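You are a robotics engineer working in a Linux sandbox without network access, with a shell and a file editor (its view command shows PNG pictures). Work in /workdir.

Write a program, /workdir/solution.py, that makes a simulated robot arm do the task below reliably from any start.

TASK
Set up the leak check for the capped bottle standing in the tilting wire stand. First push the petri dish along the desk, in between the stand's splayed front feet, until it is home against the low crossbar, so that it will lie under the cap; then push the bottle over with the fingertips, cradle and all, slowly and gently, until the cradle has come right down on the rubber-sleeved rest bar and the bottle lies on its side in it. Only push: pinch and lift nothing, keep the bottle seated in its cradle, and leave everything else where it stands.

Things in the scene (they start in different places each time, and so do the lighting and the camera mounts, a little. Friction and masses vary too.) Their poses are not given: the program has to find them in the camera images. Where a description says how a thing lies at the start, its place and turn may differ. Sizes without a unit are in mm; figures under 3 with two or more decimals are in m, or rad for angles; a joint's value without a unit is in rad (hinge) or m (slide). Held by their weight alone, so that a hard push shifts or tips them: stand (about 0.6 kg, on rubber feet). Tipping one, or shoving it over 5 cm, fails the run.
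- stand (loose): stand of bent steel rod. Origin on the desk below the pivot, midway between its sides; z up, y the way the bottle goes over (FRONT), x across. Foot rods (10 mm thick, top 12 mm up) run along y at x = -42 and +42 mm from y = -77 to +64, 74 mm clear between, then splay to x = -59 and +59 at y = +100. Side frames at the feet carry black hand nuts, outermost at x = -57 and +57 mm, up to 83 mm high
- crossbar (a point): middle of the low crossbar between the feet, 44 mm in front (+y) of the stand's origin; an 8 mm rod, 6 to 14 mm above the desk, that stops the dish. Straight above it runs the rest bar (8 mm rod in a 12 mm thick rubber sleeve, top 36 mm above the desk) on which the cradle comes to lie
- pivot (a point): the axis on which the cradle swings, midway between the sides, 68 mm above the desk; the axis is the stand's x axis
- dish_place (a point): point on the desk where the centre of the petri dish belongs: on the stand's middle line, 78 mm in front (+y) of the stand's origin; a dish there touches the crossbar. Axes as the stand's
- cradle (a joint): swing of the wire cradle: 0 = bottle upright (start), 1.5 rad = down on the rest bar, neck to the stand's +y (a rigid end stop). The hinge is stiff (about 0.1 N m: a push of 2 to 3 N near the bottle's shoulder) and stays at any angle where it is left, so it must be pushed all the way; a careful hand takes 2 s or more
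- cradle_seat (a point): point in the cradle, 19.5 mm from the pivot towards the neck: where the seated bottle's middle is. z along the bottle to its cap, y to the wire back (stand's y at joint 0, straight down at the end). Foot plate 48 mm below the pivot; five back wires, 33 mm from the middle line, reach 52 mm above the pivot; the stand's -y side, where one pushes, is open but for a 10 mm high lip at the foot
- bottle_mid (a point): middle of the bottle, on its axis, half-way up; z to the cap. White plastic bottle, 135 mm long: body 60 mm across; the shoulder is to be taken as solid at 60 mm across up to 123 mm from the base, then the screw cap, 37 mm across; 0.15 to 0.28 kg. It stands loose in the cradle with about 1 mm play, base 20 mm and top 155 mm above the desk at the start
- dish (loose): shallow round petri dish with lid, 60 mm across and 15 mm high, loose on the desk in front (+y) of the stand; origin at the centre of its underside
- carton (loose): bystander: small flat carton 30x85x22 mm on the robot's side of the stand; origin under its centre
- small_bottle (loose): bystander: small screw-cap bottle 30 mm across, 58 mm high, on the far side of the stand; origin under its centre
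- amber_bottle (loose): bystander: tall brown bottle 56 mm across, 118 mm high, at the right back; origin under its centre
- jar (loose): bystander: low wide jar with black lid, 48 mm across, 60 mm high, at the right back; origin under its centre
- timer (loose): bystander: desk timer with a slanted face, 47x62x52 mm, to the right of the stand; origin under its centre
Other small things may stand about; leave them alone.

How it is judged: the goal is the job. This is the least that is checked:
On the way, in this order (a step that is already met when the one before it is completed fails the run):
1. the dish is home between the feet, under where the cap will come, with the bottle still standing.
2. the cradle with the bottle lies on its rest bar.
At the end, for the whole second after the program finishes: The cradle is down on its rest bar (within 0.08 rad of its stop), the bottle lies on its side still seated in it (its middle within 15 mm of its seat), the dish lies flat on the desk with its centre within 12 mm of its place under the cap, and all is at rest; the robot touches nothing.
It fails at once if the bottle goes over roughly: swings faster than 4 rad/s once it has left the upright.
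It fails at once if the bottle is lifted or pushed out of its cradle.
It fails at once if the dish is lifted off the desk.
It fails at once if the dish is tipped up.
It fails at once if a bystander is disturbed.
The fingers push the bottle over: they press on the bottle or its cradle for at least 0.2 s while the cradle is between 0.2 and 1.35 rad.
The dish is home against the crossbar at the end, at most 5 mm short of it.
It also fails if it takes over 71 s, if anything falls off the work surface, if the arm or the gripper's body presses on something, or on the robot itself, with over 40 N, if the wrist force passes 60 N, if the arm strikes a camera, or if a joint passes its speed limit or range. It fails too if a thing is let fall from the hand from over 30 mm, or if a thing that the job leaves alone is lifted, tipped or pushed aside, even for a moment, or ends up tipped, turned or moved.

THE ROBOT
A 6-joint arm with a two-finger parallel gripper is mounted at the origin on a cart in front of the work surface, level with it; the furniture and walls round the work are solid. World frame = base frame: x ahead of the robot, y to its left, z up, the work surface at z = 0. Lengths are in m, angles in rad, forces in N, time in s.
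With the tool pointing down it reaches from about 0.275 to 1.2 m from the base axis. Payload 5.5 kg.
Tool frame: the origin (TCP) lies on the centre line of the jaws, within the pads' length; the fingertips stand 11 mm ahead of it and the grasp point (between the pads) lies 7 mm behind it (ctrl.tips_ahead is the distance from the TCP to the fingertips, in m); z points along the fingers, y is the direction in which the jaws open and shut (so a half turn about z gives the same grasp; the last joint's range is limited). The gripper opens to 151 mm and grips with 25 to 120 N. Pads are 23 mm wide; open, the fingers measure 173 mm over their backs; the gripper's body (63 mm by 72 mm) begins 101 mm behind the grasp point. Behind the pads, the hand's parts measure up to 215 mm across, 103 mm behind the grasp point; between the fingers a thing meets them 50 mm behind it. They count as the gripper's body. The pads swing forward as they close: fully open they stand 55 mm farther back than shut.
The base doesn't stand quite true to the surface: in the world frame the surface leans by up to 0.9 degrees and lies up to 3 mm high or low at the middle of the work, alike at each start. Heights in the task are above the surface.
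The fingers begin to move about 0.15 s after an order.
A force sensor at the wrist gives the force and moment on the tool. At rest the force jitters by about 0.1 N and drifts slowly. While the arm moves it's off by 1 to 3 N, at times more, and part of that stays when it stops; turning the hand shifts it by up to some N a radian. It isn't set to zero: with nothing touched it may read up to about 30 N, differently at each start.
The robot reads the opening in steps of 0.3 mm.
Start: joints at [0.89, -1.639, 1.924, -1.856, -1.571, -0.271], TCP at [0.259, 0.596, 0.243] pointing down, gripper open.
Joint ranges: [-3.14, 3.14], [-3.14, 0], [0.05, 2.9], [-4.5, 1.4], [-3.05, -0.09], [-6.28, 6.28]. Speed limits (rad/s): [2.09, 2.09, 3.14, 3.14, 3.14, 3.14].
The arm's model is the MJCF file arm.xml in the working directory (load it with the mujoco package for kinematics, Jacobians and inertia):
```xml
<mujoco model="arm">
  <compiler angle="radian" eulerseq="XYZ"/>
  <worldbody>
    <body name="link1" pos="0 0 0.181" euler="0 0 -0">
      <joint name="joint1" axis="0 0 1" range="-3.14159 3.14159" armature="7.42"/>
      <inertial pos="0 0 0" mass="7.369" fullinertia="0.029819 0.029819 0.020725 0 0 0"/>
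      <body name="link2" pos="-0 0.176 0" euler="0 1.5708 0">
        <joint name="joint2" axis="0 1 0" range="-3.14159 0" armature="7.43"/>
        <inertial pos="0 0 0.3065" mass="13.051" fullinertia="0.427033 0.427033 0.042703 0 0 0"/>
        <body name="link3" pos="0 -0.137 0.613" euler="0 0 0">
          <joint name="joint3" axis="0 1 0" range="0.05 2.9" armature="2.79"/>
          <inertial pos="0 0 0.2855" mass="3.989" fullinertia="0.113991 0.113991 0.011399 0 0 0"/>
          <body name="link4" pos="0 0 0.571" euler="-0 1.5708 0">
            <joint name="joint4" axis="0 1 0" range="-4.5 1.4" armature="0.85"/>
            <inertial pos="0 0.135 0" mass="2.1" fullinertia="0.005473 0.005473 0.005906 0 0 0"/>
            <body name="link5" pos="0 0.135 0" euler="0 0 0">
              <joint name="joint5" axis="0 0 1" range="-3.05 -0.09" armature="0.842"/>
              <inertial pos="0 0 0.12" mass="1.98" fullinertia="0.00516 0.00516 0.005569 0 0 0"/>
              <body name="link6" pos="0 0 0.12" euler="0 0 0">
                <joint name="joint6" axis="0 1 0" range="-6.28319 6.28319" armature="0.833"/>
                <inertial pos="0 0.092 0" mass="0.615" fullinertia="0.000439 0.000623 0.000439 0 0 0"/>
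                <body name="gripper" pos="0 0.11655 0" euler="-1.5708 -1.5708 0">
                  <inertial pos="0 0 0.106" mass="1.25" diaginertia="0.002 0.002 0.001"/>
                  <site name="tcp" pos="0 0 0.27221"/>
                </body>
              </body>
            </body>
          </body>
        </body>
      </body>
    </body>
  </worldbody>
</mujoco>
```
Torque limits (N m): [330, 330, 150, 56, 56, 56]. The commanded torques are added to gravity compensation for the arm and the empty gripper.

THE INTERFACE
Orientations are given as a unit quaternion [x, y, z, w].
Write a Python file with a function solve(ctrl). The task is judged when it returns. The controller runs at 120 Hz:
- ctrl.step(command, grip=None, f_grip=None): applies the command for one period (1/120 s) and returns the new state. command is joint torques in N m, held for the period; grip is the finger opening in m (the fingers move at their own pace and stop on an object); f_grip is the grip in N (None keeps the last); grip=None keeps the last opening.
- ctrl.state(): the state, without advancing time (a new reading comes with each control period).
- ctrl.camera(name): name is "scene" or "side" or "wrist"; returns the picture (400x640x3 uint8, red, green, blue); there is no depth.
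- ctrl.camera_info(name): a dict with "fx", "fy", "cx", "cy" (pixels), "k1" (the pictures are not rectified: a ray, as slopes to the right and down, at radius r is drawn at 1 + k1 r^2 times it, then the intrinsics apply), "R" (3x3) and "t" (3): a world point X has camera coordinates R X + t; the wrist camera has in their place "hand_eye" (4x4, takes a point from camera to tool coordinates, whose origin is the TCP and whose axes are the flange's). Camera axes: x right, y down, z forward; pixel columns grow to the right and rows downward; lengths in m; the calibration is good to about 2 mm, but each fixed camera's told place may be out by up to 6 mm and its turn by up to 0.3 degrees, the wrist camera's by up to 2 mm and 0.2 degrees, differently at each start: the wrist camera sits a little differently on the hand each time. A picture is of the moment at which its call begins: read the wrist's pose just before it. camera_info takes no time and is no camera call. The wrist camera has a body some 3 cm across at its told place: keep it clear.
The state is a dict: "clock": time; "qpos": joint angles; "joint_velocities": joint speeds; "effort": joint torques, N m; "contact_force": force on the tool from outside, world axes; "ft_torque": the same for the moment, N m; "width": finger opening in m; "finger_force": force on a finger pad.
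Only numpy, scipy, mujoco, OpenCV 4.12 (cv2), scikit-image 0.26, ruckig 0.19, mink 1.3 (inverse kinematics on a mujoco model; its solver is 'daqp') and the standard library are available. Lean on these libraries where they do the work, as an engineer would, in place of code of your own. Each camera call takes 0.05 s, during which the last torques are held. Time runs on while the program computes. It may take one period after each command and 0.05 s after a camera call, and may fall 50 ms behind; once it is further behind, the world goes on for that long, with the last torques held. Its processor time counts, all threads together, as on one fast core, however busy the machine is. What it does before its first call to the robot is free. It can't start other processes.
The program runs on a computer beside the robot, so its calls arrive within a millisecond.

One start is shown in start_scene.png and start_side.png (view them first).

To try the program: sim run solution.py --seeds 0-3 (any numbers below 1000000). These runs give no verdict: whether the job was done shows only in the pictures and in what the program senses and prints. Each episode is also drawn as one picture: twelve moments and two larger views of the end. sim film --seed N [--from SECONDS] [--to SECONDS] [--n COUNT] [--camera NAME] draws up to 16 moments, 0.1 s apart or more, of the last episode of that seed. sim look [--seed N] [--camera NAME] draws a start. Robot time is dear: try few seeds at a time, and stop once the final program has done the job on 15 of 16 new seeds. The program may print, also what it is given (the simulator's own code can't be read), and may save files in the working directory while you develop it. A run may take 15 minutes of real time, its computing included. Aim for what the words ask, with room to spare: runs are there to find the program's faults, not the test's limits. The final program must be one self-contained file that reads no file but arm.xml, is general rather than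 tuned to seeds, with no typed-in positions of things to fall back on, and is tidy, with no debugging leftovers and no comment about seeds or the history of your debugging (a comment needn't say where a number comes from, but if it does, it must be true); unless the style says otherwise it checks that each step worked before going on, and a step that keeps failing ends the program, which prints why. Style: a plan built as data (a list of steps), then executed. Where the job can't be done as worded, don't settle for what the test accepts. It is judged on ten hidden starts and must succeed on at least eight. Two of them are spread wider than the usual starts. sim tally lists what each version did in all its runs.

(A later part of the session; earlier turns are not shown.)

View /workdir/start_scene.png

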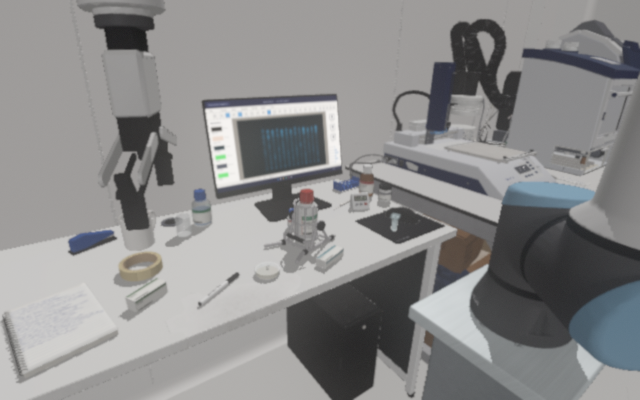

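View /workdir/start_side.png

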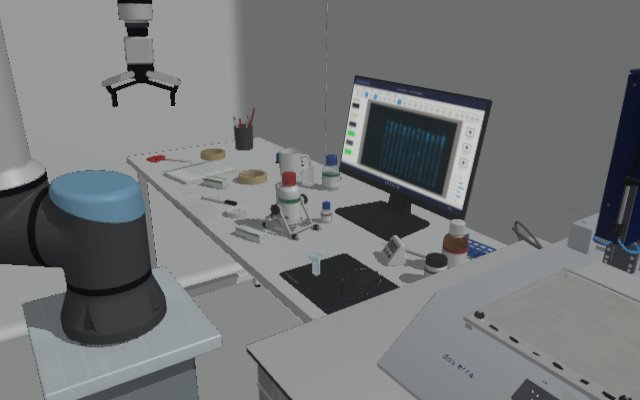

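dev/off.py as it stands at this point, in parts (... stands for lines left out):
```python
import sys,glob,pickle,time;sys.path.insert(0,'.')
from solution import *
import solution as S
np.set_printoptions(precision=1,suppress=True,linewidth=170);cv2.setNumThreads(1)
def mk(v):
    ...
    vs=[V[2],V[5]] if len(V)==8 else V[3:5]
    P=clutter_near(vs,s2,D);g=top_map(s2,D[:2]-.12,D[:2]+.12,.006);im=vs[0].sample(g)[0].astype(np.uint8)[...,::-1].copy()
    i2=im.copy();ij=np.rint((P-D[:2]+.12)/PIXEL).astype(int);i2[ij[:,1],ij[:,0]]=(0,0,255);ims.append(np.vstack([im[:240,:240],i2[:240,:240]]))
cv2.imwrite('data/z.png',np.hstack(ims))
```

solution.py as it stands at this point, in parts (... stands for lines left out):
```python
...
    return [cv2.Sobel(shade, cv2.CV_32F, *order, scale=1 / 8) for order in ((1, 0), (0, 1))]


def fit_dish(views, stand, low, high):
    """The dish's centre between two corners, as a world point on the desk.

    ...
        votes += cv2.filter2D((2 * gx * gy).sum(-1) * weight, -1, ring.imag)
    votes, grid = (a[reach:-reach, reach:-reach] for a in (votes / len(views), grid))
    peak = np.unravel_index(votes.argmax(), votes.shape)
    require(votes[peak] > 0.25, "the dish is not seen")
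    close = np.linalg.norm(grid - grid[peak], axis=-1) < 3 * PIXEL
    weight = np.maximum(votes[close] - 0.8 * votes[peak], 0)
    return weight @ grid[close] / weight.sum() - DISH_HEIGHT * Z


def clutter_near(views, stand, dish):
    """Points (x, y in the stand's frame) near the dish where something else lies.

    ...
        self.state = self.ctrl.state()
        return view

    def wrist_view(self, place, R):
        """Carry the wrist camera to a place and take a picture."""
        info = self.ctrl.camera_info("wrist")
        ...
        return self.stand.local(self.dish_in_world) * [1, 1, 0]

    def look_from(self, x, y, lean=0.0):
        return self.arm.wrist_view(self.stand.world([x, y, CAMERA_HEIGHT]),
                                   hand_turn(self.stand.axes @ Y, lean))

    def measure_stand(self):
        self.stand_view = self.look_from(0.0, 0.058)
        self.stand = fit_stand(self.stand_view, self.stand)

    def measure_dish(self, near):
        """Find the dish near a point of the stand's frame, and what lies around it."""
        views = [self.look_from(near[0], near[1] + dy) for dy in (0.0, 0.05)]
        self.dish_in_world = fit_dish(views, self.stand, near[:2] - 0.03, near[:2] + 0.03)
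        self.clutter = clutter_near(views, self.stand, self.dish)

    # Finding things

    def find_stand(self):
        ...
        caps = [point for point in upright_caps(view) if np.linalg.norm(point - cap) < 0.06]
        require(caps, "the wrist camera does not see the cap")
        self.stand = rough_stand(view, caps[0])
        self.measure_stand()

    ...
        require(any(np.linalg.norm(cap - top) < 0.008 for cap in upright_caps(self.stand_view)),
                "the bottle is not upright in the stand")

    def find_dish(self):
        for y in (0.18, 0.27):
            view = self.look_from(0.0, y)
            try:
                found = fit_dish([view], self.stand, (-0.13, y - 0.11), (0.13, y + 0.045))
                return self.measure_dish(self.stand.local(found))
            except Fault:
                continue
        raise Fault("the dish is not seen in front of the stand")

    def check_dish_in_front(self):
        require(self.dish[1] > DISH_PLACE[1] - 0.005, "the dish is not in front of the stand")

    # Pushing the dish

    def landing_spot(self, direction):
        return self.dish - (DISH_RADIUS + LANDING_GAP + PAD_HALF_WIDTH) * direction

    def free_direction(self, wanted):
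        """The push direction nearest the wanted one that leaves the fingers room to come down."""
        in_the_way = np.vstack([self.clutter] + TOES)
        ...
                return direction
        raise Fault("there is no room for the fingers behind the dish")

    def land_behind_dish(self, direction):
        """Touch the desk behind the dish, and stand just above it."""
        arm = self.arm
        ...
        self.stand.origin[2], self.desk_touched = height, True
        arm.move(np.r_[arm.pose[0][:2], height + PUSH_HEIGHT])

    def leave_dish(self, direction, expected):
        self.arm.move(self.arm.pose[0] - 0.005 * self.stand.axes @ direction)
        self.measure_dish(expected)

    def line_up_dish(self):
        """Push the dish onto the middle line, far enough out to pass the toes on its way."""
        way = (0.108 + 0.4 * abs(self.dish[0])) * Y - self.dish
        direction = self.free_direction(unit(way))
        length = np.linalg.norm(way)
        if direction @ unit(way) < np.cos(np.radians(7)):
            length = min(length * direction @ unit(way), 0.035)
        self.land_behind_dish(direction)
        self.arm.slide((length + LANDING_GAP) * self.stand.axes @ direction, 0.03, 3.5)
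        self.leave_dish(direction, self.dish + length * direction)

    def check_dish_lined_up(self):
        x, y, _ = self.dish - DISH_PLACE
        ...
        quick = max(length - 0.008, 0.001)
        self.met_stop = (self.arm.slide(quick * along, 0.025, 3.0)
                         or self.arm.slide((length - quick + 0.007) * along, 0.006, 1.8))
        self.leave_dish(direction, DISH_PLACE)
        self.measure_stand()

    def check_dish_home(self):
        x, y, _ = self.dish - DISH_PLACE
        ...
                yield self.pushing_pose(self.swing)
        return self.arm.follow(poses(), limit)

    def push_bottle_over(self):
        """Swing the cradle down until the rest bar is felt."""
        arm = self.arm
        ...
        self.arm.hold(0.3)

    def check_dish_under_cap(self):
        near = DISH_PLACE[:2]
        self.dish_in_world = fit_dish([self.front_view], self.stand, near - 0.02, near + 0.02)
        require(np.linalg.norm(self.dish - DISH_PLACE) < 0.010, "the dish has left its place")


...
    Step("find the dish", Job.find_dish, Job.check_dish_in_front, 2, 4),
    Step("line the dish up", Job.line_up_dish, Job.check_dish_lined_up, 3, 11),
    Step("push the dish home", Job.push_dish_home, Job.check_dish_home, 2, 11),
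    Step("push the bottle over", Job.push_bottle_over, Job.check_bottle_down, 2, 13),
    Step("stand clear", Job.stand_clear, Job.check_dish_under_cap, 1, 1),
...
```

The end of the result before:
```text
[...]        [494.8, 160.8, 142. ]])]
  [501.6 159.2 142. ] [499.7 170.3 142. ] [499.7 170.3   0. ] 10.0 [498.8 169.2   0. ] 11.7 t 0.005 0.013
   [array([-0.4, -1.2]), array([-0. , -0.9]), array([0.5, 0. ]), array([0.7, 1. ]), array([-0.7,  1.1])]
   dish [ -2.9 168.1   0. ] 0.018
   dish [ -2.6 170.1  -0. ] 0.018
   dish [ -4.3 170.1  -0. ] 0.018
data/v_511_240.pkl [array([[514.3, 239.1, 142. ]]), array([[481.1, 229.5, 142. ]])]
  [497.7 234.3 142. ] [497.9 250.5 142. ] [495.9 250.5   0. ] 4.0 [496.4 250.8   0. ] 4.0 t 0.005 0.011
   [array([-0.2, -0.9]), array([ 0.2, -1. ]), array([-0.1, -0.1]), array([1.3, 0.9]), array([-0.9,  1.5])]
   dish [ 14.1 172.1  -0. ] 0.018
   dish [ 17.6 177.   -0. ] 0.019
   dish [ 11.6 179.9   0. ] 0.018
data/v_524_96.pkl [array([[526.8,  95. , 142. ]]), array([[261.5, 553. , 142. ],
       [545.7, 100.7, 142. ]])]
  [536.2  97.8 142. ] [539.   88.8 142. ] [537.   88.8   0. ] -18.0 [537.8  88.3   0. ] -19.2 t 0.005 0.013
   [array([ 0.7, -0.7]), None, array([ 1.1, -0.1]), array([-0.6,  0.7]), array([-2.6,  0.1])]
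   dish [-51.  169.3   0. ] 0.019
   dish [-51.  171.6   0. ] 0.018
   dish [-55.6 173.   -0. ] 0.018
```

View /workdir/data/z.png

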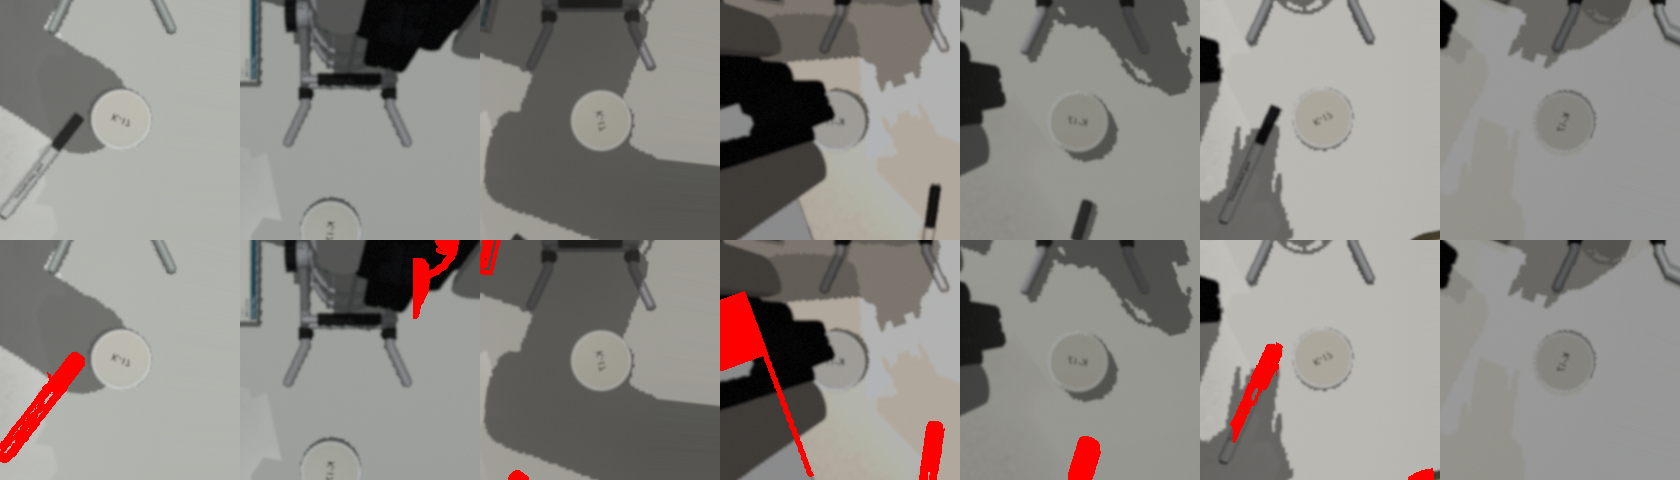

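```bash
cd /workdir; sed 's/^    require(votes\[peak\] > 0.25/    far=np.linalg.norm(grid-grid[peak],axis=-1)>.012; print("     vote %.2f second %.2f"%(votes[peak],votes[far].max()))\n&/' solution.py > dev/sv.py; sed 's/from solution/from sv/;s/import solution as S//' dev/off.py > dev/off2.py; python dev/off2.py | grep -E "data|vote|dish"
python - <<'E'
import sys,glob,pickle;sys.path.insert(0,'.')
from solution import *
np.set_printoptions(precision=0,suppress=True,linewidth=170)
ims=[]
for f in sorted(glob.glob('data/v_*')):
    V=pickle.load(open(f,'rb'))[0]; v=V[2] if len(V)==8 else V[4]
    w=View(v['img'],v,v['R'],v['t']);w.free_rows=196
    c=w.place*[1,1,0];st=Frame(c,0);d=fit_dish([w],st,(-.12,-.07),(.12,.04))
    a=np.linspace(0,6.28,90)[:,None];r=np.arange(22,37)[None]*1e-3
    P=d+np.dstack([r*np.cos(a),r*np.sin(a),0*r*a+.015]);print(np.median(w.sample(P)[0].mean(-1),0))
    ims.append(cv2.resize(w.sample(top_map(Frame(d,0),(-.04,-.04),(.04,.04),.015))[0][:80,:80].astype(np.uint8),None,fx=3,fy=3)[...,::-1])
cv2.imwrite('data/z.png',np.hstack(ims))
E
```

View /workdir/data/z.png

```text
data/v_454_223.pkl [array([[456.6, 222.2, 142. ]]), array([[450.8, 226. , 142. ]])]
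     vote 0.77 second 0.26
   dish [ 11.7 183.1   0. ] 0.019
     vote 0.80 second 0.28
   dish [  9.4 187.3  -0. ] 0.020
     vote 0.83 second 0.32
   dish [  9.5 189.   -0. ] 0.021
data/v_481_148.pkl [array([[455.4, 168. , 142. ]]), array([[452.6, 162.2, 142. ]])]
     vote 0.80 second 0.24
   dish [-16.7 188.3  -0. ] 0.019
     vote 0.26 second 0.25
   dish [13.  77.9  0. ] 0.018
     vote 0.31 second 0.29
   dish [ 7.3 71.5  0. ] 0.018
data/v_487_137.pkl [array([[488.1, 137.7, 142. ]]), array([[258.5, 537.6, 142. ],
     vote 0.75 second 0.25
   dish [ 10.1 155.5   0. ] 0.019
     vote 0.93 second 0.32
   dish [  9.7 156.1  -0. ] 0.019
     vote 0.98 second 0.27
   dish [  9.8 155.7  -0. ] 0.019
data/v_495_170.pkl [array([[498.2, 169.4, 142. ]]), array([[266.1, 536.4, 142. ],
     vote 0.41 second 0.25
   dish [-42.  166.4  -0. ] 0.019
     vote 0.41 second 0.28
   dish [-40.6 171.1   0. ] 0.018
     vote 0.79 second 0.31
   dish [-43.  172.7   0. ] 0.018
data/v_504_160.pkl [array([[508.3, 157.6, 142. ]]), array([[264. , 546.6, 142. ],
     vote 0.74 second 0.48
   dish [ -2.9 168.1   0. ] 0.019
     vote 0.70 second 0.50
   dish [ -2.6 170.1  -0. ] 0.019
     vote 0.67 second 0.49
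   dish [ -4.3 170.1  -0. ] 0.018
data/v_511_240.pkl [array([[514.3, 239.1, 142. ]]), array([[481.1, 229.5, 142. ]])]
     vote 0.74 second 0.28
   dish [ 14.1 172.1  -0. ] 0.019
     vote 0.59 second 0.24
   dish [ 17.6 177.   -0. ] 0.019
     vote 0.68 second 0.28
   dish [ 11.6 179.9   0. ] 0.019
data/v_524_96.pkl [array([[526.8,  95. , 142. ]]), array([[261.5, 553. , 142. ],
     vote 0.77 second 0.24
   dish [-51.  169.3   0. ] 0.019
     vote 0.73 second 0.24
   dish [-51.  171.6   0. ] 0.019
     vote 0.70 second 0.40
   dish [-55.6 173.   -0. ] 0.019
[196. 196. 197. 198. 200. 201. 199. 184. 163. 155. 161. 169. 174. 181. 186.]
[162. 162. 162. 163. 165. 170. 170. 166. 159. 154. 155. 156. 156. 156. 156.]
[173. 173. 173. 173. 176. 179. 175. 160. 136. 114. 104. 102. 102. 102. 102.]
[168. 168. 168. 167. 167. 166. 166. 167. 178. 188. 190. 189. 189. 190. 189.]
[153. 153. 154. 155. 155. 155. 157. 161. 164. 165. 165. 165. 165. 165. 165.]
[168. 168. 168. 169. 171. 170. 170. 155. 140. 127. 111. 111. 129. 153. 172.]
[153. 153. 153. 154. 154. 153. 154. 160. 168. 172. 175. 177. 178. 179. 179.]
```

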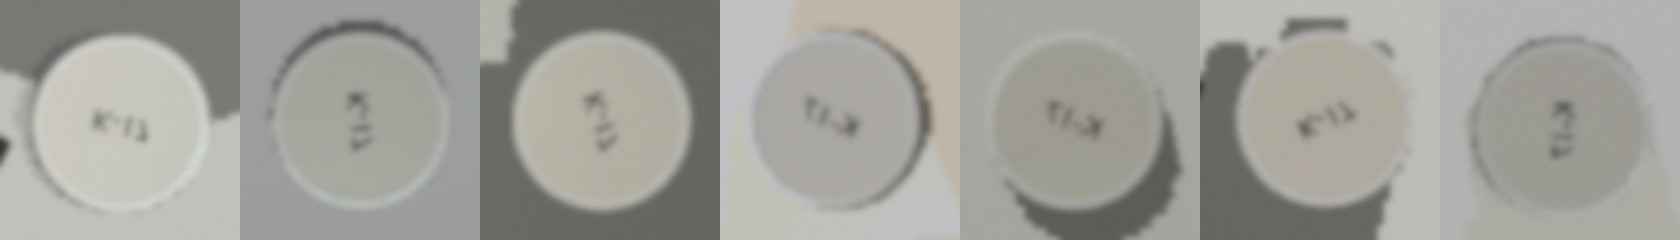

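```bash
cd /workdir; python - <<'E'
s=open('solution.py').read()
a=s.index("def fit_dish"); b=s.index("def clutter_near")
s=s[:a]+'''def fit_dish(view, stand, low, high, least_share):
    """The dish's centre between two corners, as a world point on the desk.

    Each edge votes by its direction for a circle of the lid's size, and least_share of the circle
    must show. Faint edges count nearly as much as strong ones, because the dish is almost the
    colour of the desk. The centre is then refined on where the lid's even colour ends, which the
    dish's own shadow does not disturb.
    """
    radius = DISH_RADIUS / PIXEL - 0.5
    reach = int(radius) + 5
    dy, dx = np.mgrid[-reach:reach + 1, -reach:reach + 1]
    beyond = np.hypot(dx, dy) - radius
    band = np.exp(-0.5 * beyond ** 2)
    ring = band / band.sum() * np.exp(2j * np.arctan2(dy, dx))
    step = beyond * band / np.abs(beyond * band).sum() * 2

    grid = top_map(stand, np.subtract(low, reach * PIXEL), np.add(high, reach * PIXEL), DISH_HEIGHT)
    colours, in_sight = view.sample(grid)
    gx, gy = gradients(colours)
    weight = in_sight / ((gx * gx + gy * gy).sum(-1) + 3 * 0.008 ** 2)
    votes = (cv2.filter2D((gx * gx - gy * gy).sum(-1) * weight, -1, ring.real)
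             + cv2.filter2D((2 * gx * gy).sum(-1) * weight, -1, ring.imag))
    inner = votes[reach:-reach, reach:-reach]
    require(inner.max() > least_share, "the dish is not seen")
    peak = tuple(np.add(np.unravel_index(inner.argmax(), inner.shape), reach))

    distance = np.linalg.norm(grid - grid[peak], axis=-1)
    grey = colours.mean(-1)
    brighter = grey / np.median(grey[distance < 0.8 * DISH_RADIUS]) - 1
    unlike_lid = np.clip(np.maximum(-brighter, brighter - 0.04) / 0.12, 0, 1)
    score = np.where(distance < 0.005, cv2.filter2D(unlike_lid, -1, step) + 0.3 * votes, -1)
    weight = np.maximum(score - score.max() + 0.08, 0)
    return np.tensordot(weight, grid, 2) / weight.sum() - DISH_HEIGHT * Z


'''+s[b:]
a=s.index("    def measure_dish"); b=s.index("    # Finding things")
s=s[:a]+'''    def measure_dish(self, view, near, least_share=0.45):
        """Find the dish near a point of the stand's frame."""
        self.dish_in_world = fit_dish(view, self.stand, near[:2] - 0.03, near[:2] + 0.03,
                                      least_share)

'''+s[b:]
a=s.index("    def find_dish"); b=s.index("    def check_dish_in_front")
s=s[:a]+'''    def find_dish(self):
        """Search in front of the stand; measure from straight above; map what lies around."""
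        for y in (0.20, 0.29):
            try:
                found = self.stand.local(fit_dish(self.look_from(0.0, y), self.stand,
                                                  (-0.13, y - 0.11), (0.13, y + 0.045), 0.35))
                view = self.look_from(*found[:2])
                self.measure_dish(view, found)
            except Fault:
                continue
            from_behind = self.look_from(found[0], found[1] + 0.05)
            self.clutter = clutter_near([view, from_behind], self.stand, self.dish)
            return
        raise Fault("the dish is not seen in front of the stand")

'''+s[b:]
s=s.replace('''    def leave_dish(self, direction, expected):
        self.arm.move(self.arm.pose[0] - 0.005 * self.stand.axes @ direction)
        self.measure_dish(expected)
''','''    def leave_dish(self, direction):
        """Back off. Returns where the dish should be if it stayed against the fingers."""
        tips = self.arm.pose[0]
        self.arm.move(tips - 0.005 * self.stand.axes @ direction)
        return self.stand.local(tips) + (PAD_HALF_WIDTH + DISH_RADIUS) * direction
''')
s=s.replace('''        self.leave_dish(direction, self.dish + length * direction)
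''','''        felt = self.leave_dish(direction)
        self.measure_dish(self.look_from(*felt[:2]), felt)
''')
s=s.replace('''        self.leave_dish(direction, DISH_PLACE)
        self.measure_stand()
''','''        felt = self.leave_dish(direction)
        self.measure_stand()
        self.measure_dish(self.stand_view, felt)
''')
s=s.replace('''        near = DISH_PLACE[:2]
        self.dish_in_world = fit_dish([self.front_view], self.stand, near - 0.02, near + 0.02)
''','''        self.measure_dish(self.front_view, DISH_PLACE, least_share=0.25)
''')
s=s.replace("self.look_from(0.0, 0.058)","self.look_from(0.0, 0.062)")
open('solution.py','w').write(s)
E
python - <<'E'
import sys,glob,pickle;sys.path.insert(0,'.')
from solution import *
ims=[]
for f in sorted(glob.glob('data/v_*')):
    V=pickle.load(open(f,'rb'))[0]; v=V[2] if len(V)==8 else V[4]
    w=View(v['img'],v,v['R'],v['t']);w.free_rows=196
    c=w.place*[1,1,0];st=Frame(c,0);d=fit_dish(w,st,(-.12,-.07),(.12,.04),.4)
    im=cv2.resize(w.sample(top_map(Frame(d,0),(-.04,-.04),(.0405,.0405),.015))[0].astype(np.uint8),None,fx=3,fy=3)[...,::-1].copy()
    for a in np.linspace(0,6.283,17): cv2.circle(im,(round(121+90*np.cos(a)),round(121+90*np.sin(a))),1,(0,0,255))
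    ims.append(im)
cv2.imwrite('data/z.png',np.hstack(ims))
E
cat > dev/wrap.py <<'E'
# appended to solution.py for development runs: logs views, forces and intermediate values
import pickle as _pk, time as _t
np.set_printoptions(precision=1,suppress=True,linewidth=170)
_L=[];_V=[];_J=[]
def _w(cls,name,after):
    f=getattr(cls,name)
    def g(self,*a,**k):
        r=f(self,*a,**k);after(self,r,a);return r
    setattr(cls,name,g)
_w(Arm,'servo',lambda s,r,a:_L.append(np.r_[s.state['clock'],s.q_ref,s.state['qpos'],s.state['contact_force'],_J[0].swing]))
_w(Arm,'wrist_view',lambda s,r,a:_V.append(dict(img=r.image,R=r.R,t=r.t,k1=r.k1,fx=r.focal[0],fy=r.focal[1],cx=r.middle[0],cy=r.middle[1],rows=r.free_rows,stand=_J[0].stand and (_J[0].stand.origin.copy(),_J[0].stand.yaw))))
_w(Job,'__init__',lambda s,r,a:_J.append(s))
_w(Job,'measure_stand',lambda s,r,a:print('   stand',s.stand.origin*1e3,'%.1f'%np.degrees(s.stand.yaw)))
_w(Job,'measure_dish',lambda s,r,a:print('   dish',s.dish[:2]*1e3,'expected',a[1][:2]*1e3))
_w(Job,'free_direction',lambda s,r,a:abs(r@a[0])<.9999 and print('   detour %.0f'%np.degrees(np.arccos(r@a[0]))))
_w(Job,'land_behind_dish',lambda s,r,a:print('   desk %.1f'%(s.stand.origin[2]*1e3)))
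_w(Job,'swing_to',lambda s,r,a:print('   swing %.3f'%s.swing,r))
_w(Job,'push_bottle_over',lambda s,r,a:print('   seen swing %.3f slide %.1f'%(s.swing,s.bottle_slide*1e3)))
_solve=solve
def solve(ctrl):
    try: _solve(ctrl)
    finally:
        n='data/r_%d_%d.pkl'%tuple(_V[0]['R'].T@_V[0]['t']*-1e3)[:2];print(n);_pk.dump((_V,np.array(_L)),open(n,'wb'))
E
cat solution.py dev/wrap.py > dev/run.py; sim run dev/run.py --seeds 0
```

View /workdir/data/z.png

```text
seed 0: ran (42.65 s)
  peaks (forces smoothed over 0.04 s; joint_speed as a share of its limit): {'wrist_N': 7.26, 'joint_speed': 0.59}
  printed:
       stand [458.2 170.3   0. ] -10.6
    4.1 s, find the stand: done
       dish [-16.9 189.3] expected [-17.2 189.3]
    6.6 s, find the dish: done
       desk 0.5
       dish [ -0.8 114.7] expected [ -0.  114.7]
    17.1 s, line the dish up: done
       desk 1.2
       stand [458.2 170.5   1.2] -10.7
       dish [-1.3 80.2] expected [-0.1 79.2]
    27.6 s, push the dish home: done
       swing 1.300 False
       swing 1.525 True
    41.0 s, push the bottle over: done
       dish [-1.  77.9] expected [ 0. 78.]
    41.4 s, stand clear: done
    data/r_453_165.pkl
seed 0 drawn, picture: /workdir/pics/film_10_0.png
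1 run
```

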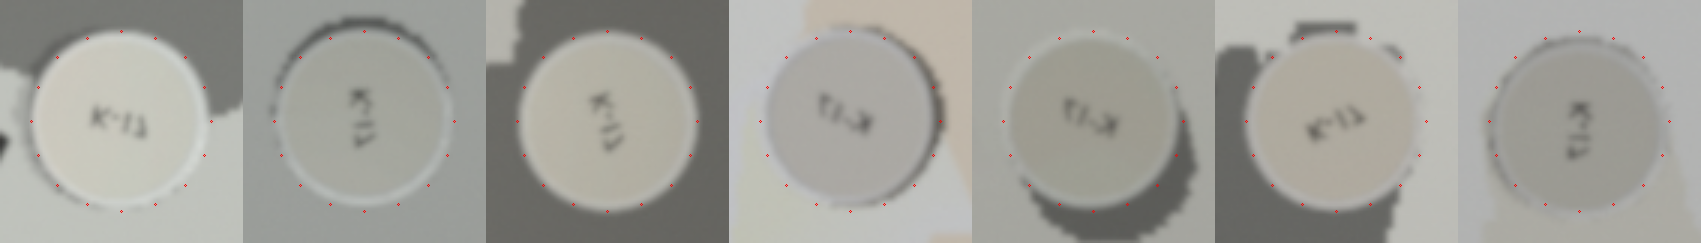

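View /workdir/pics/film_10_0.png

```bash
cd /workdir; sed -i "s/^_w(Job,'push_bottle_over'.*/_fb=fit_bottle\ndef fit_bottle(*a):\n    r=_fb(*a);print('   seen swing %.3f slide %.1f'%(r[0],r[1]*1e3));return r/" dev/wrap.py
cat > dev/rv.py <<'E'
import sys,glob,pickle;sys.path.insert(0,'.')
from solution import *
np.set_printoptions(precision=1,suppress=True,linewidth=170)
V,L=pickle.load(open(sys.argv[1],'rb'))
def mk(v):
    w=View(v['img'],v,v['R'],v['t']);w.free_rows=v['rows'];return w
st=Frame(*V[-1]['stand']);W=[mk(v) for v in V]
p=fit_bottle(W[-2:],st);print('%.3f %.4f'%tuple(p))
I=[w.image[...,::-1].copy() for w in W]
for k in (-1,-2): cv2.polylines(I[k],[np.rint(W[k].outline(st,cap_rod(*p))).astype(np.int32)],True,(0,255,0))
I=[i[:250,120:520] for i in I]
while len(I)%3: I.append(I[0]*0)
cv2.imwrite('data/z.png',cv2.resize(np.vstack([np.hstack(I[k:k+3]) for k in range(0,len(I),3)]),None,fx=1.5,fy=1.5))
class C:
    tips_ahead=.011
    def state(s): return {'qpos':np.zeros(6),'contact_force':0}
a=Arm(C())
if len(sys.argv)>2:
  for t0,t1,n in eval(sys.argv[2]):
    M=L[(L[:,0]>t0)&(L[:,0]<t1)];f0=M[:12,13:16].mean(0);print()
    for k in range(0,len(M)-n,n):
        r=M[k];print('%.2f %.2f'%(r[0],r[16]),st.local(a.pose_at(r[7:13])[0])*1e3,(M[k:k+n,13:16].mean(0)-f0)@st.axes,M[k:k+n,13:16].std(0))
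E
python dev/rv.py data/r_453_165.pkl "[(20,26,12),(30,39,18)]"; sim film --seed 0 --from 30.5 --to 38.5 --n 12 --camera side
```

View /workdir/data/z.png

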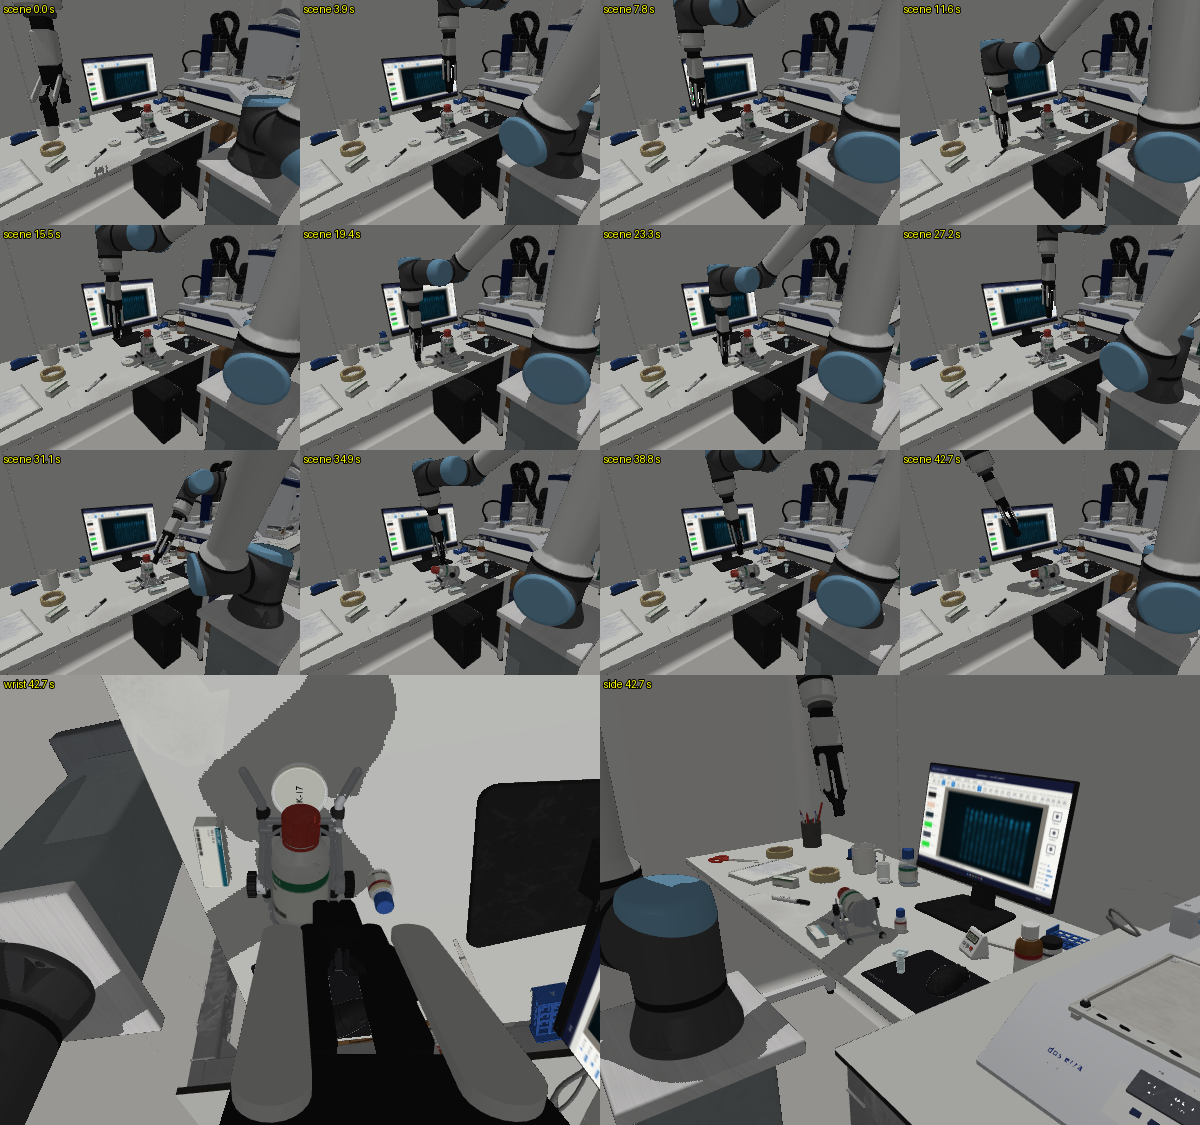

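```text
1.446 0.0022

20.01 0.00 [ -1.9 163.   15.4] [0. 0. 0.] [0.2 0.2 0.2]
20.11 0.00 [ -1.8 163.1  12.4] [ 0.1 -0.3  0.5] [0.2 0.1 0.1]
20.21 0.00 [ -1.9 163.    9.4] [-0.2 -0.2 -0.1] [0.2 0.2 0.2]
20.31 0.00 [ -1.9 163.    7.5] [-0.  -0.1  0.1] [0.1 0.1 0.2]
20.41 0.00 [ -1.8 163.1   7.3] [-0.  -0.1  0.2] [0.1 0.1 0. ]
20.51 0.00 [ -1.8 163.    7.3] [ 0.1 -0.1  0.2] [0.1 0.  0.1]
20.61 0.00 [ -1.9 163.    7.3] [ 0.1 -0.1  0.2] [0.1 0.1 0.1]
20.71 0.00 [ -1.9 163.1   7.1] [-0.1 -0.2  0.3] [0.1 0.1 0.1]
20.81 0.00 [ -1.9 163.    6.2] [-0.1 -0.2  0.4] [0.1 0.1 0.2]
20.91 0.00 [ -1.9 163.    5. ] [-0.2 -0.3  0.1] [0.2 0.1 0.2]
21.01 0.00 [ -1.9 163.    3.8] [-0.1 -0.1  0.3] [0.2 0.2 0.1]
21.11 0.00 [ -1.9 163.    2.6] [0.  0.1 0.5] [0.1 0.1 0.1]
21.21 0.00 [ -1.9 163.1   1.4] [0.1 0.1 0.5] [0.2 0.2 0.2]
21.31 0.00 [ -1.9 163.    0.2] [-0.8 -0.3  3.2] [1.4 0.7 4.4]
21.41 0.00 [ -1.8 163.1  -0.1] [-0.3  0.1 -0.5] [0.3 0.3 0.7]
21.51 0.00 [ -1.8 163.1   3.4] [-0.3  0.2  0.9] [0.2 0.1 0.9]
21.61 0.00 [ -1.9 163.    4.4] [ 0.   0.1 -0. ] [0.1 0.1 0.1]
21.71 0.00 [ -1.9 163.    4.5] [0.  0.2 0. ] [0.1 0.1 0.1]
21.81 0.00 [ -1.9 163.    4.5] [0.1 0.3 0.1] [0.1 0.1 0.1]
21.91 0.00 [ -1.8 162.4   4.5] [-0.1  0.4  0.5] [0.3 0.2 0.2]
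22.01 0.00 [ -1.8 160.2   4.5] [-0.1  0.1  0.5] [0.2 0.2 0.2]
22.11 0.00 [ -1.7 157.8   4.5] [-0.   0.1  0. ] [0.2 0.2 0.2]
22.21 0.00 [ -1.7 155.3   4.5] [-0.2  0.2  0.4] [0.2 0.2 0.2]
22.31 0.00 [ -1.7 152.8   4.5] [-0.1  0.6  0.3] [0.2 0.2 0.1]
22.41 0.00 [ -1.6 150.3   4.5] [-0.3  0.3  0.3] [0.2 0.2 0.1]
22.51 0.00 [ -1.6 147.8   4.5] [-0.2  0.2  0.5] [0.2 0.2 0.2]
22.61 0.00 [ -1.5 145.3   4.5] [-0.4 -0.1  0.4] [0.3 0.1 0.2]
22.71 0.00 [ -1.5 142.8   4.5] [-0.1  0.1  0.4] [0.1 0.1 0.3]
22.81 0.00 [ -1.4 140.3   4.5] [0.1 0.8 0.2] [0.2 0.2 0.1]
22.91 0.00 [ -1.4 137.8   4.5] [-0.6  0.3  0.4] [0.2 0.2 0.3]
23.01 0.00 [ -1.3 135.3   4.5] [-0.5 -0.   0.6] [0.1 0.3 0.2]
23.11 0.00 [ -1.3 132.8   4.5] [-0.5  0.3  0.3] [0.2 0.1 0.3]
23.21 0.00 [ -1.2 130.3   4.5] [-0.4  0.1  0.5] [0.1 0.3 0.1]
23.31 0.00 [ -1.2 128.    4.5] [-0.1  0.   0.3] [0.1 0.1 0.1]
23.41 0.00 [ -1.2 127.3   4.5] [-0.1  0.2  0.3] [0.1 0.1 0.1]
23.51 0.00 [ -1.2 127.3   4.5] [-0.1  0.3  0.3] [0.1 0.1 0.1]
23.61 0.00 [ -1.2 127.3   4.5] [-0.2  0.2  0.3] [0.1 0.1 0.1]
23.71 0.00 [ -1.2 127.3   4.5] [-0.1  0.3  0.3] [0.1 0.1 0.1]
23.81 0.00 [ -1.2 127.    4.5] [0.  0.2 0.3] [0.1 0.1 0.1]
23.91 0.00 [ -1.1 126.5   4.5] [0.1 0.1 0.2] [0.2 0.1 0.1]
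24.01 0.00 [ -1.1 125.9   4.5] [-0.2  0.3 -0.1] [0.1 0.1 0.2]
24.11 0.00 [ -1.1 125.3   4.5] [0.  0.2 0.2] [0.1 0.1 0.1]
24.21 0.00 [ -1.1 124.7   4.5] [0.3 0.2 0.3] [0.1 0.1 0.1]
24.31 0.00 [ -1.1 124.1   4.5] [0.  0.  0.4] [0.1 0.1 0.1]
24.41 0.00 [ -1.1 123.5   4.5] [-0.1 -0.1  0.4] [0.1 0.1 0.1]
24.51 0.00 [ -1.1 122.9   4.5] [-0.1  0.1  0.5] [0.1 0.2 0.1]
24.61 0.00 [ -1.1 122.3   4.5] [-0.2  0.4  0.5] [0.2 0.1 0.1]
24.71 0.00 [ -1.1 121.7   4.5] [-0.6  0.1  0.4] [0.1 0.1 0.1]
24.81 0.00 [ -1.  121.1   4.5] [-0.3  1.3  0.3] [0.2 0.6 0.1]
24.91 0.00 [ -1.  120.7   4.5] [-0.4  1.2  0.2] [0.2 1.2 0.1]
25.01 0.00 [ -1.1 121.2   4.5] [-0.  -0.1 -0.1] [0.3 1.2 0.2]
25.11 0.00 [ -1.1 125.    4.5] [-0.1  0.4 -0. ] [0.1 0.7 0.2]
25.21 0.00 [ -1.1 125.3   4.7] [ 0.2 -0.5 -0.6] [0.2 0.3 0.2]
25.31 0.00 [ -1.1 125.5   8.2] [-0.7 -0.2 -1. ] [0.3 0.2 0.3]
25.41 0.00 [ -1.1 125.5  18.6] [-0.   0.4 -1.7] [0.6 0.4 0.3]
25.51 0.00 [ -1.1 125.5  36.9] [ 1.  -0.7 -1.9] [0.3 0.4 0.2]
25.61 0.00 [ -1.1 125.5  62.2] [-1.  -0.4 -0.5] [0.9 0.6 0.6]
25.71 0.00 [ -1.1 125.5  92.2] [-1.2  0.3  0.7] [0.7 0.4 1. ]
25.81 0.00 [ -1.1 125.5 123.7] [ 0.1 -0.4  0.9] [0.5 0.5 0.4]

30.01 -0.15 [ -0.  -45.   95.6] [-0. -0.  0.] [0.1 0.1 0.1]
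30.16 -0.15 [  0.  -44.9  95.7] [ 0.1 -0.  -0.1] [0.1 0.1 0.1]
30.31 -0.12 [  0.  -44.1  96.7] [ 0.3 -0.1 -0.3] [0.1 0.2 0.2]
30.46 -0.08 [  0.  -42.6  98.4] [ 0.2 -0.3 -0.1] [0.1 0.2 0.2]
30.61 -0.04 [ -0.  -40.9 100.2] [-0.2 -0.8 -0.6] [0.4 1.8 1.6]
30.76 0.01 [ -0.  -39.1 101.9] [-0.2  0.2  0.3] [0.4 1.6 1.1]
30.91 0.05 [  0.  -37.5 103.7] [-0.1 -1.1 -0.7] [0.1 0.3 0.8]
31.06 0.10 [ -0.1 -35.9 105.4] [-0.  -1.6 -1.3] [0.1 0.2 0.2]
31.21 0.14 [ -0.  -33.9 107.2] [ 0.2 -1.2 -1.6] [0.2 0.4 0.4]
31.36 0.19 [ -0.  -31.9 108.8] [-0.3 -1.8 -1.1] [0.2 0.2 0.3]
31.51 0.23 [ -0.  -29.9 110.3] [-0.2 -1.6 -0.9] [0.2 0.2 0.2]
31.66 0.28 [  0.  -27.8 111.7] [ 0.  -1.3 -1.1] [0.3 0.2 0.2]
31.81 0.32 [ -0.  -25.6 113. ] [-0.  -1.6 -1.3] [0.3 0.3 0.2]
31.96 0.37 [  0.  -23.4 114.2] [-0.1 -1.5 -1. ] [0.2 0.2 0.2]
32.11 0.41 [ -0.  -21.1 115.3] [-0.1 -1.7 -0.9] [0.2 0.1 0.4]
32.26 0.46 [  0.  -18.8 116.3] [ 0.2 -2.  -1.3] [0.2 0.2 0.3]
32.41 0.50 [ -0.  -16.4 117.2] [-0.1 -1.7 -0.7] [0.2 0.3 0.3]
32.56 0.55 [ -0.  -13.9 117.9] [ 0.1 -2.1 -0.4] [0.2 0.3 0.4]
32.71 0.59 [  0.  -11.4 118.6] [ 0.2 -2.   0. ] [0.2 0.2 0.4]
32.86 0.64 [  0.   -9.  119.1] [ 0.1 -2.2 -0.9] [0.2 0.2 0.1]
33.01 0.68 [ -0.   -6.4 119.4] [ 0.2 -1.7 -0.7] [0.3 0.2 0.2]
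33.16 0.73 [ -0.   -3.9 119.7] [ 0.7 -1.5 -0.6] [0.2 0.2 0.3]
33.31 0.77 [ -0.   -1.3 119.8] [ 0.2 -2.  -0.4] [0.4 0.3 0.2]
33.46 0.82 [ -0.    1.3 119.8] [-0.  -1.9 -0.5] [0.3 0.4 0.2]
33.61 0.86 [  0.    3.8 119.8] [ 0.3 -1.9 -0.4] [0.3 0.2 0.3]
33.76 0.91 [ -0.    6.4 119.5] [ 0.7 -2.2 -0.1] [0.2 0.2 0.4]
33.91 0.95 [  0.    8.9 119.1] [ 0.2 -2.3  0.2] [0.2 0.2 0.2]
34.06 1.00 [ -0.   11.5 118.6] [ 0.1 -2.2 -0.2] [0.2 0.2 0.3]
34.21 1.04 [ -0.  14. 118.] [ 0.1 -2.2 -0.5] [0.2 0.2 0.2]
34.36 1.09 [ -0.   16.5 117.3] [ 0.  -2.2 -0.1] [0.3 0.2 0.2]
34.51 1.13 [  0.   19.  116.4] [-0.3 -1.9  0.2] [0.3 0.4 0.2]
34.66 1.18 [ -0.   21.4 115.5] [ 0.1 -1.7  0.3] [0.2 0.2 0.2]
34.81 1.22 [ -0.   23.7 114.3] [-0.2 -1.3  0.1] [0.2 0.2 0.2]
34.96 1.27 [ -0.   26.  113.2] [ 0.2 -1.6 -0.4] [0.2 0.3 0.2]
35.11 1.29 [  0.   27.3 112.4] [ 0.2 -1.7 -0.1] [0.2 0.1 0.1]
35.26 1.30 [ -0.   27.6 112.2] [-0.  -1.8 -0. ] [0.1 0.1 0.1]
35.41 1.30 [  0.   27.6 112.2] [ 0.  -1.8 -0. ] [0.1 0.1 0.1]
35.56 1.30 [ -0.   27.6 112.2] [ 0.1 -1.9  0. ] [0.1 0.1 0.1]
35.71 1.30 [  0.   27.7 112.2] [-0.  -1.8  0. ] [0.1 0.1 0.1]
35.86 1.31 [  0.   28.1 111.8] [-0.1 -1.9  0.3] [0.1 0.1 0.1]
36.01 1.33 [ -0.   28.8 111.2] [-0.  -1.8  0.5] [0.1 0.1 0.1]
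36.16 1.34 [  0.   29.5 110.7] [ 0.  -1.8  0.2] [0.1 0.1 0.1]
36.31 1.36 [  0.   30.2 110.1] [-0.1 -1.8  0.1] [0.2 0.2 0.1]
36.46 1.37 [ -0.   30.9 109.5] [ 0.1 -1.6  0.3] [0.1 0.2 0.1]
36.61 1.39 [  0.   31.6 108.9] [-0.1 -1.5  0.3] [0.1 0.1 0.1]
36.76 1.40 [  0.   32.3 108.2] [-0.1 -1.6  0.5] [0.1 0.1 0.1]
36.91 1.42 [ -0.   32.9 107.6] [ 0.3 -1.4  0.4] [0.1 0.2 0.1]
37.06 1.43 [  0.   33.6 106.9] [ 0.1 -1.6  0.6] [0.1 0.1 0.2]
37.21 1.45 [  0.   34.3 106.3] [ 0.2 -1.6  0.7] [0.1 0.1 0.1]
37.36 1.46 [  0.   34.9 105.6] [ 0.3 -1.6  0.6] [0.1 0.1 0.1]
37.51 1.48 [ -0.   35.5 104.9] [ 0.2 -1.7  0.5] [0.1 0.1 0.1]
37.66 1.49 [  0.   36.1 104.2] [ 0.1 -1.5  0.8] [0.1 0.1 0.1]
37.81 1.51 [  0.   36.7 103.5] [-0.1 -1.4  1.8] [0.1 0.1 1. ]
37.96 1.52 [  0.1  37.3 102.9] [-0.1 -1.3  4.7] [0.2 0.4 0.8]
38.11 1.53 [  0.1  37.5 103.1] [-0.3 -0.4 -1. ] [0.3 0.5 0.9]
38.26 1.53 [ -0.2  37.2 113. ] [0.1 0.2 0. ] [0.3 0.3 0.6]
38.41 1.53 [ -0.2  36.8 117.3] [ 0.1 -0.1 -1.8] [0.2 0.2 0.3]
38.56 1.53 [  0.   36.8 124.1] [-0.2  0.1 -2.8] [0.6 0.3 0.4]
38.71 1.53 [  0.1  36.8 146.9] [ 0.4  0.5 -1.1] [0.7 0.5 0.8]
picture: /workdir/pics/part_0_0.png
```

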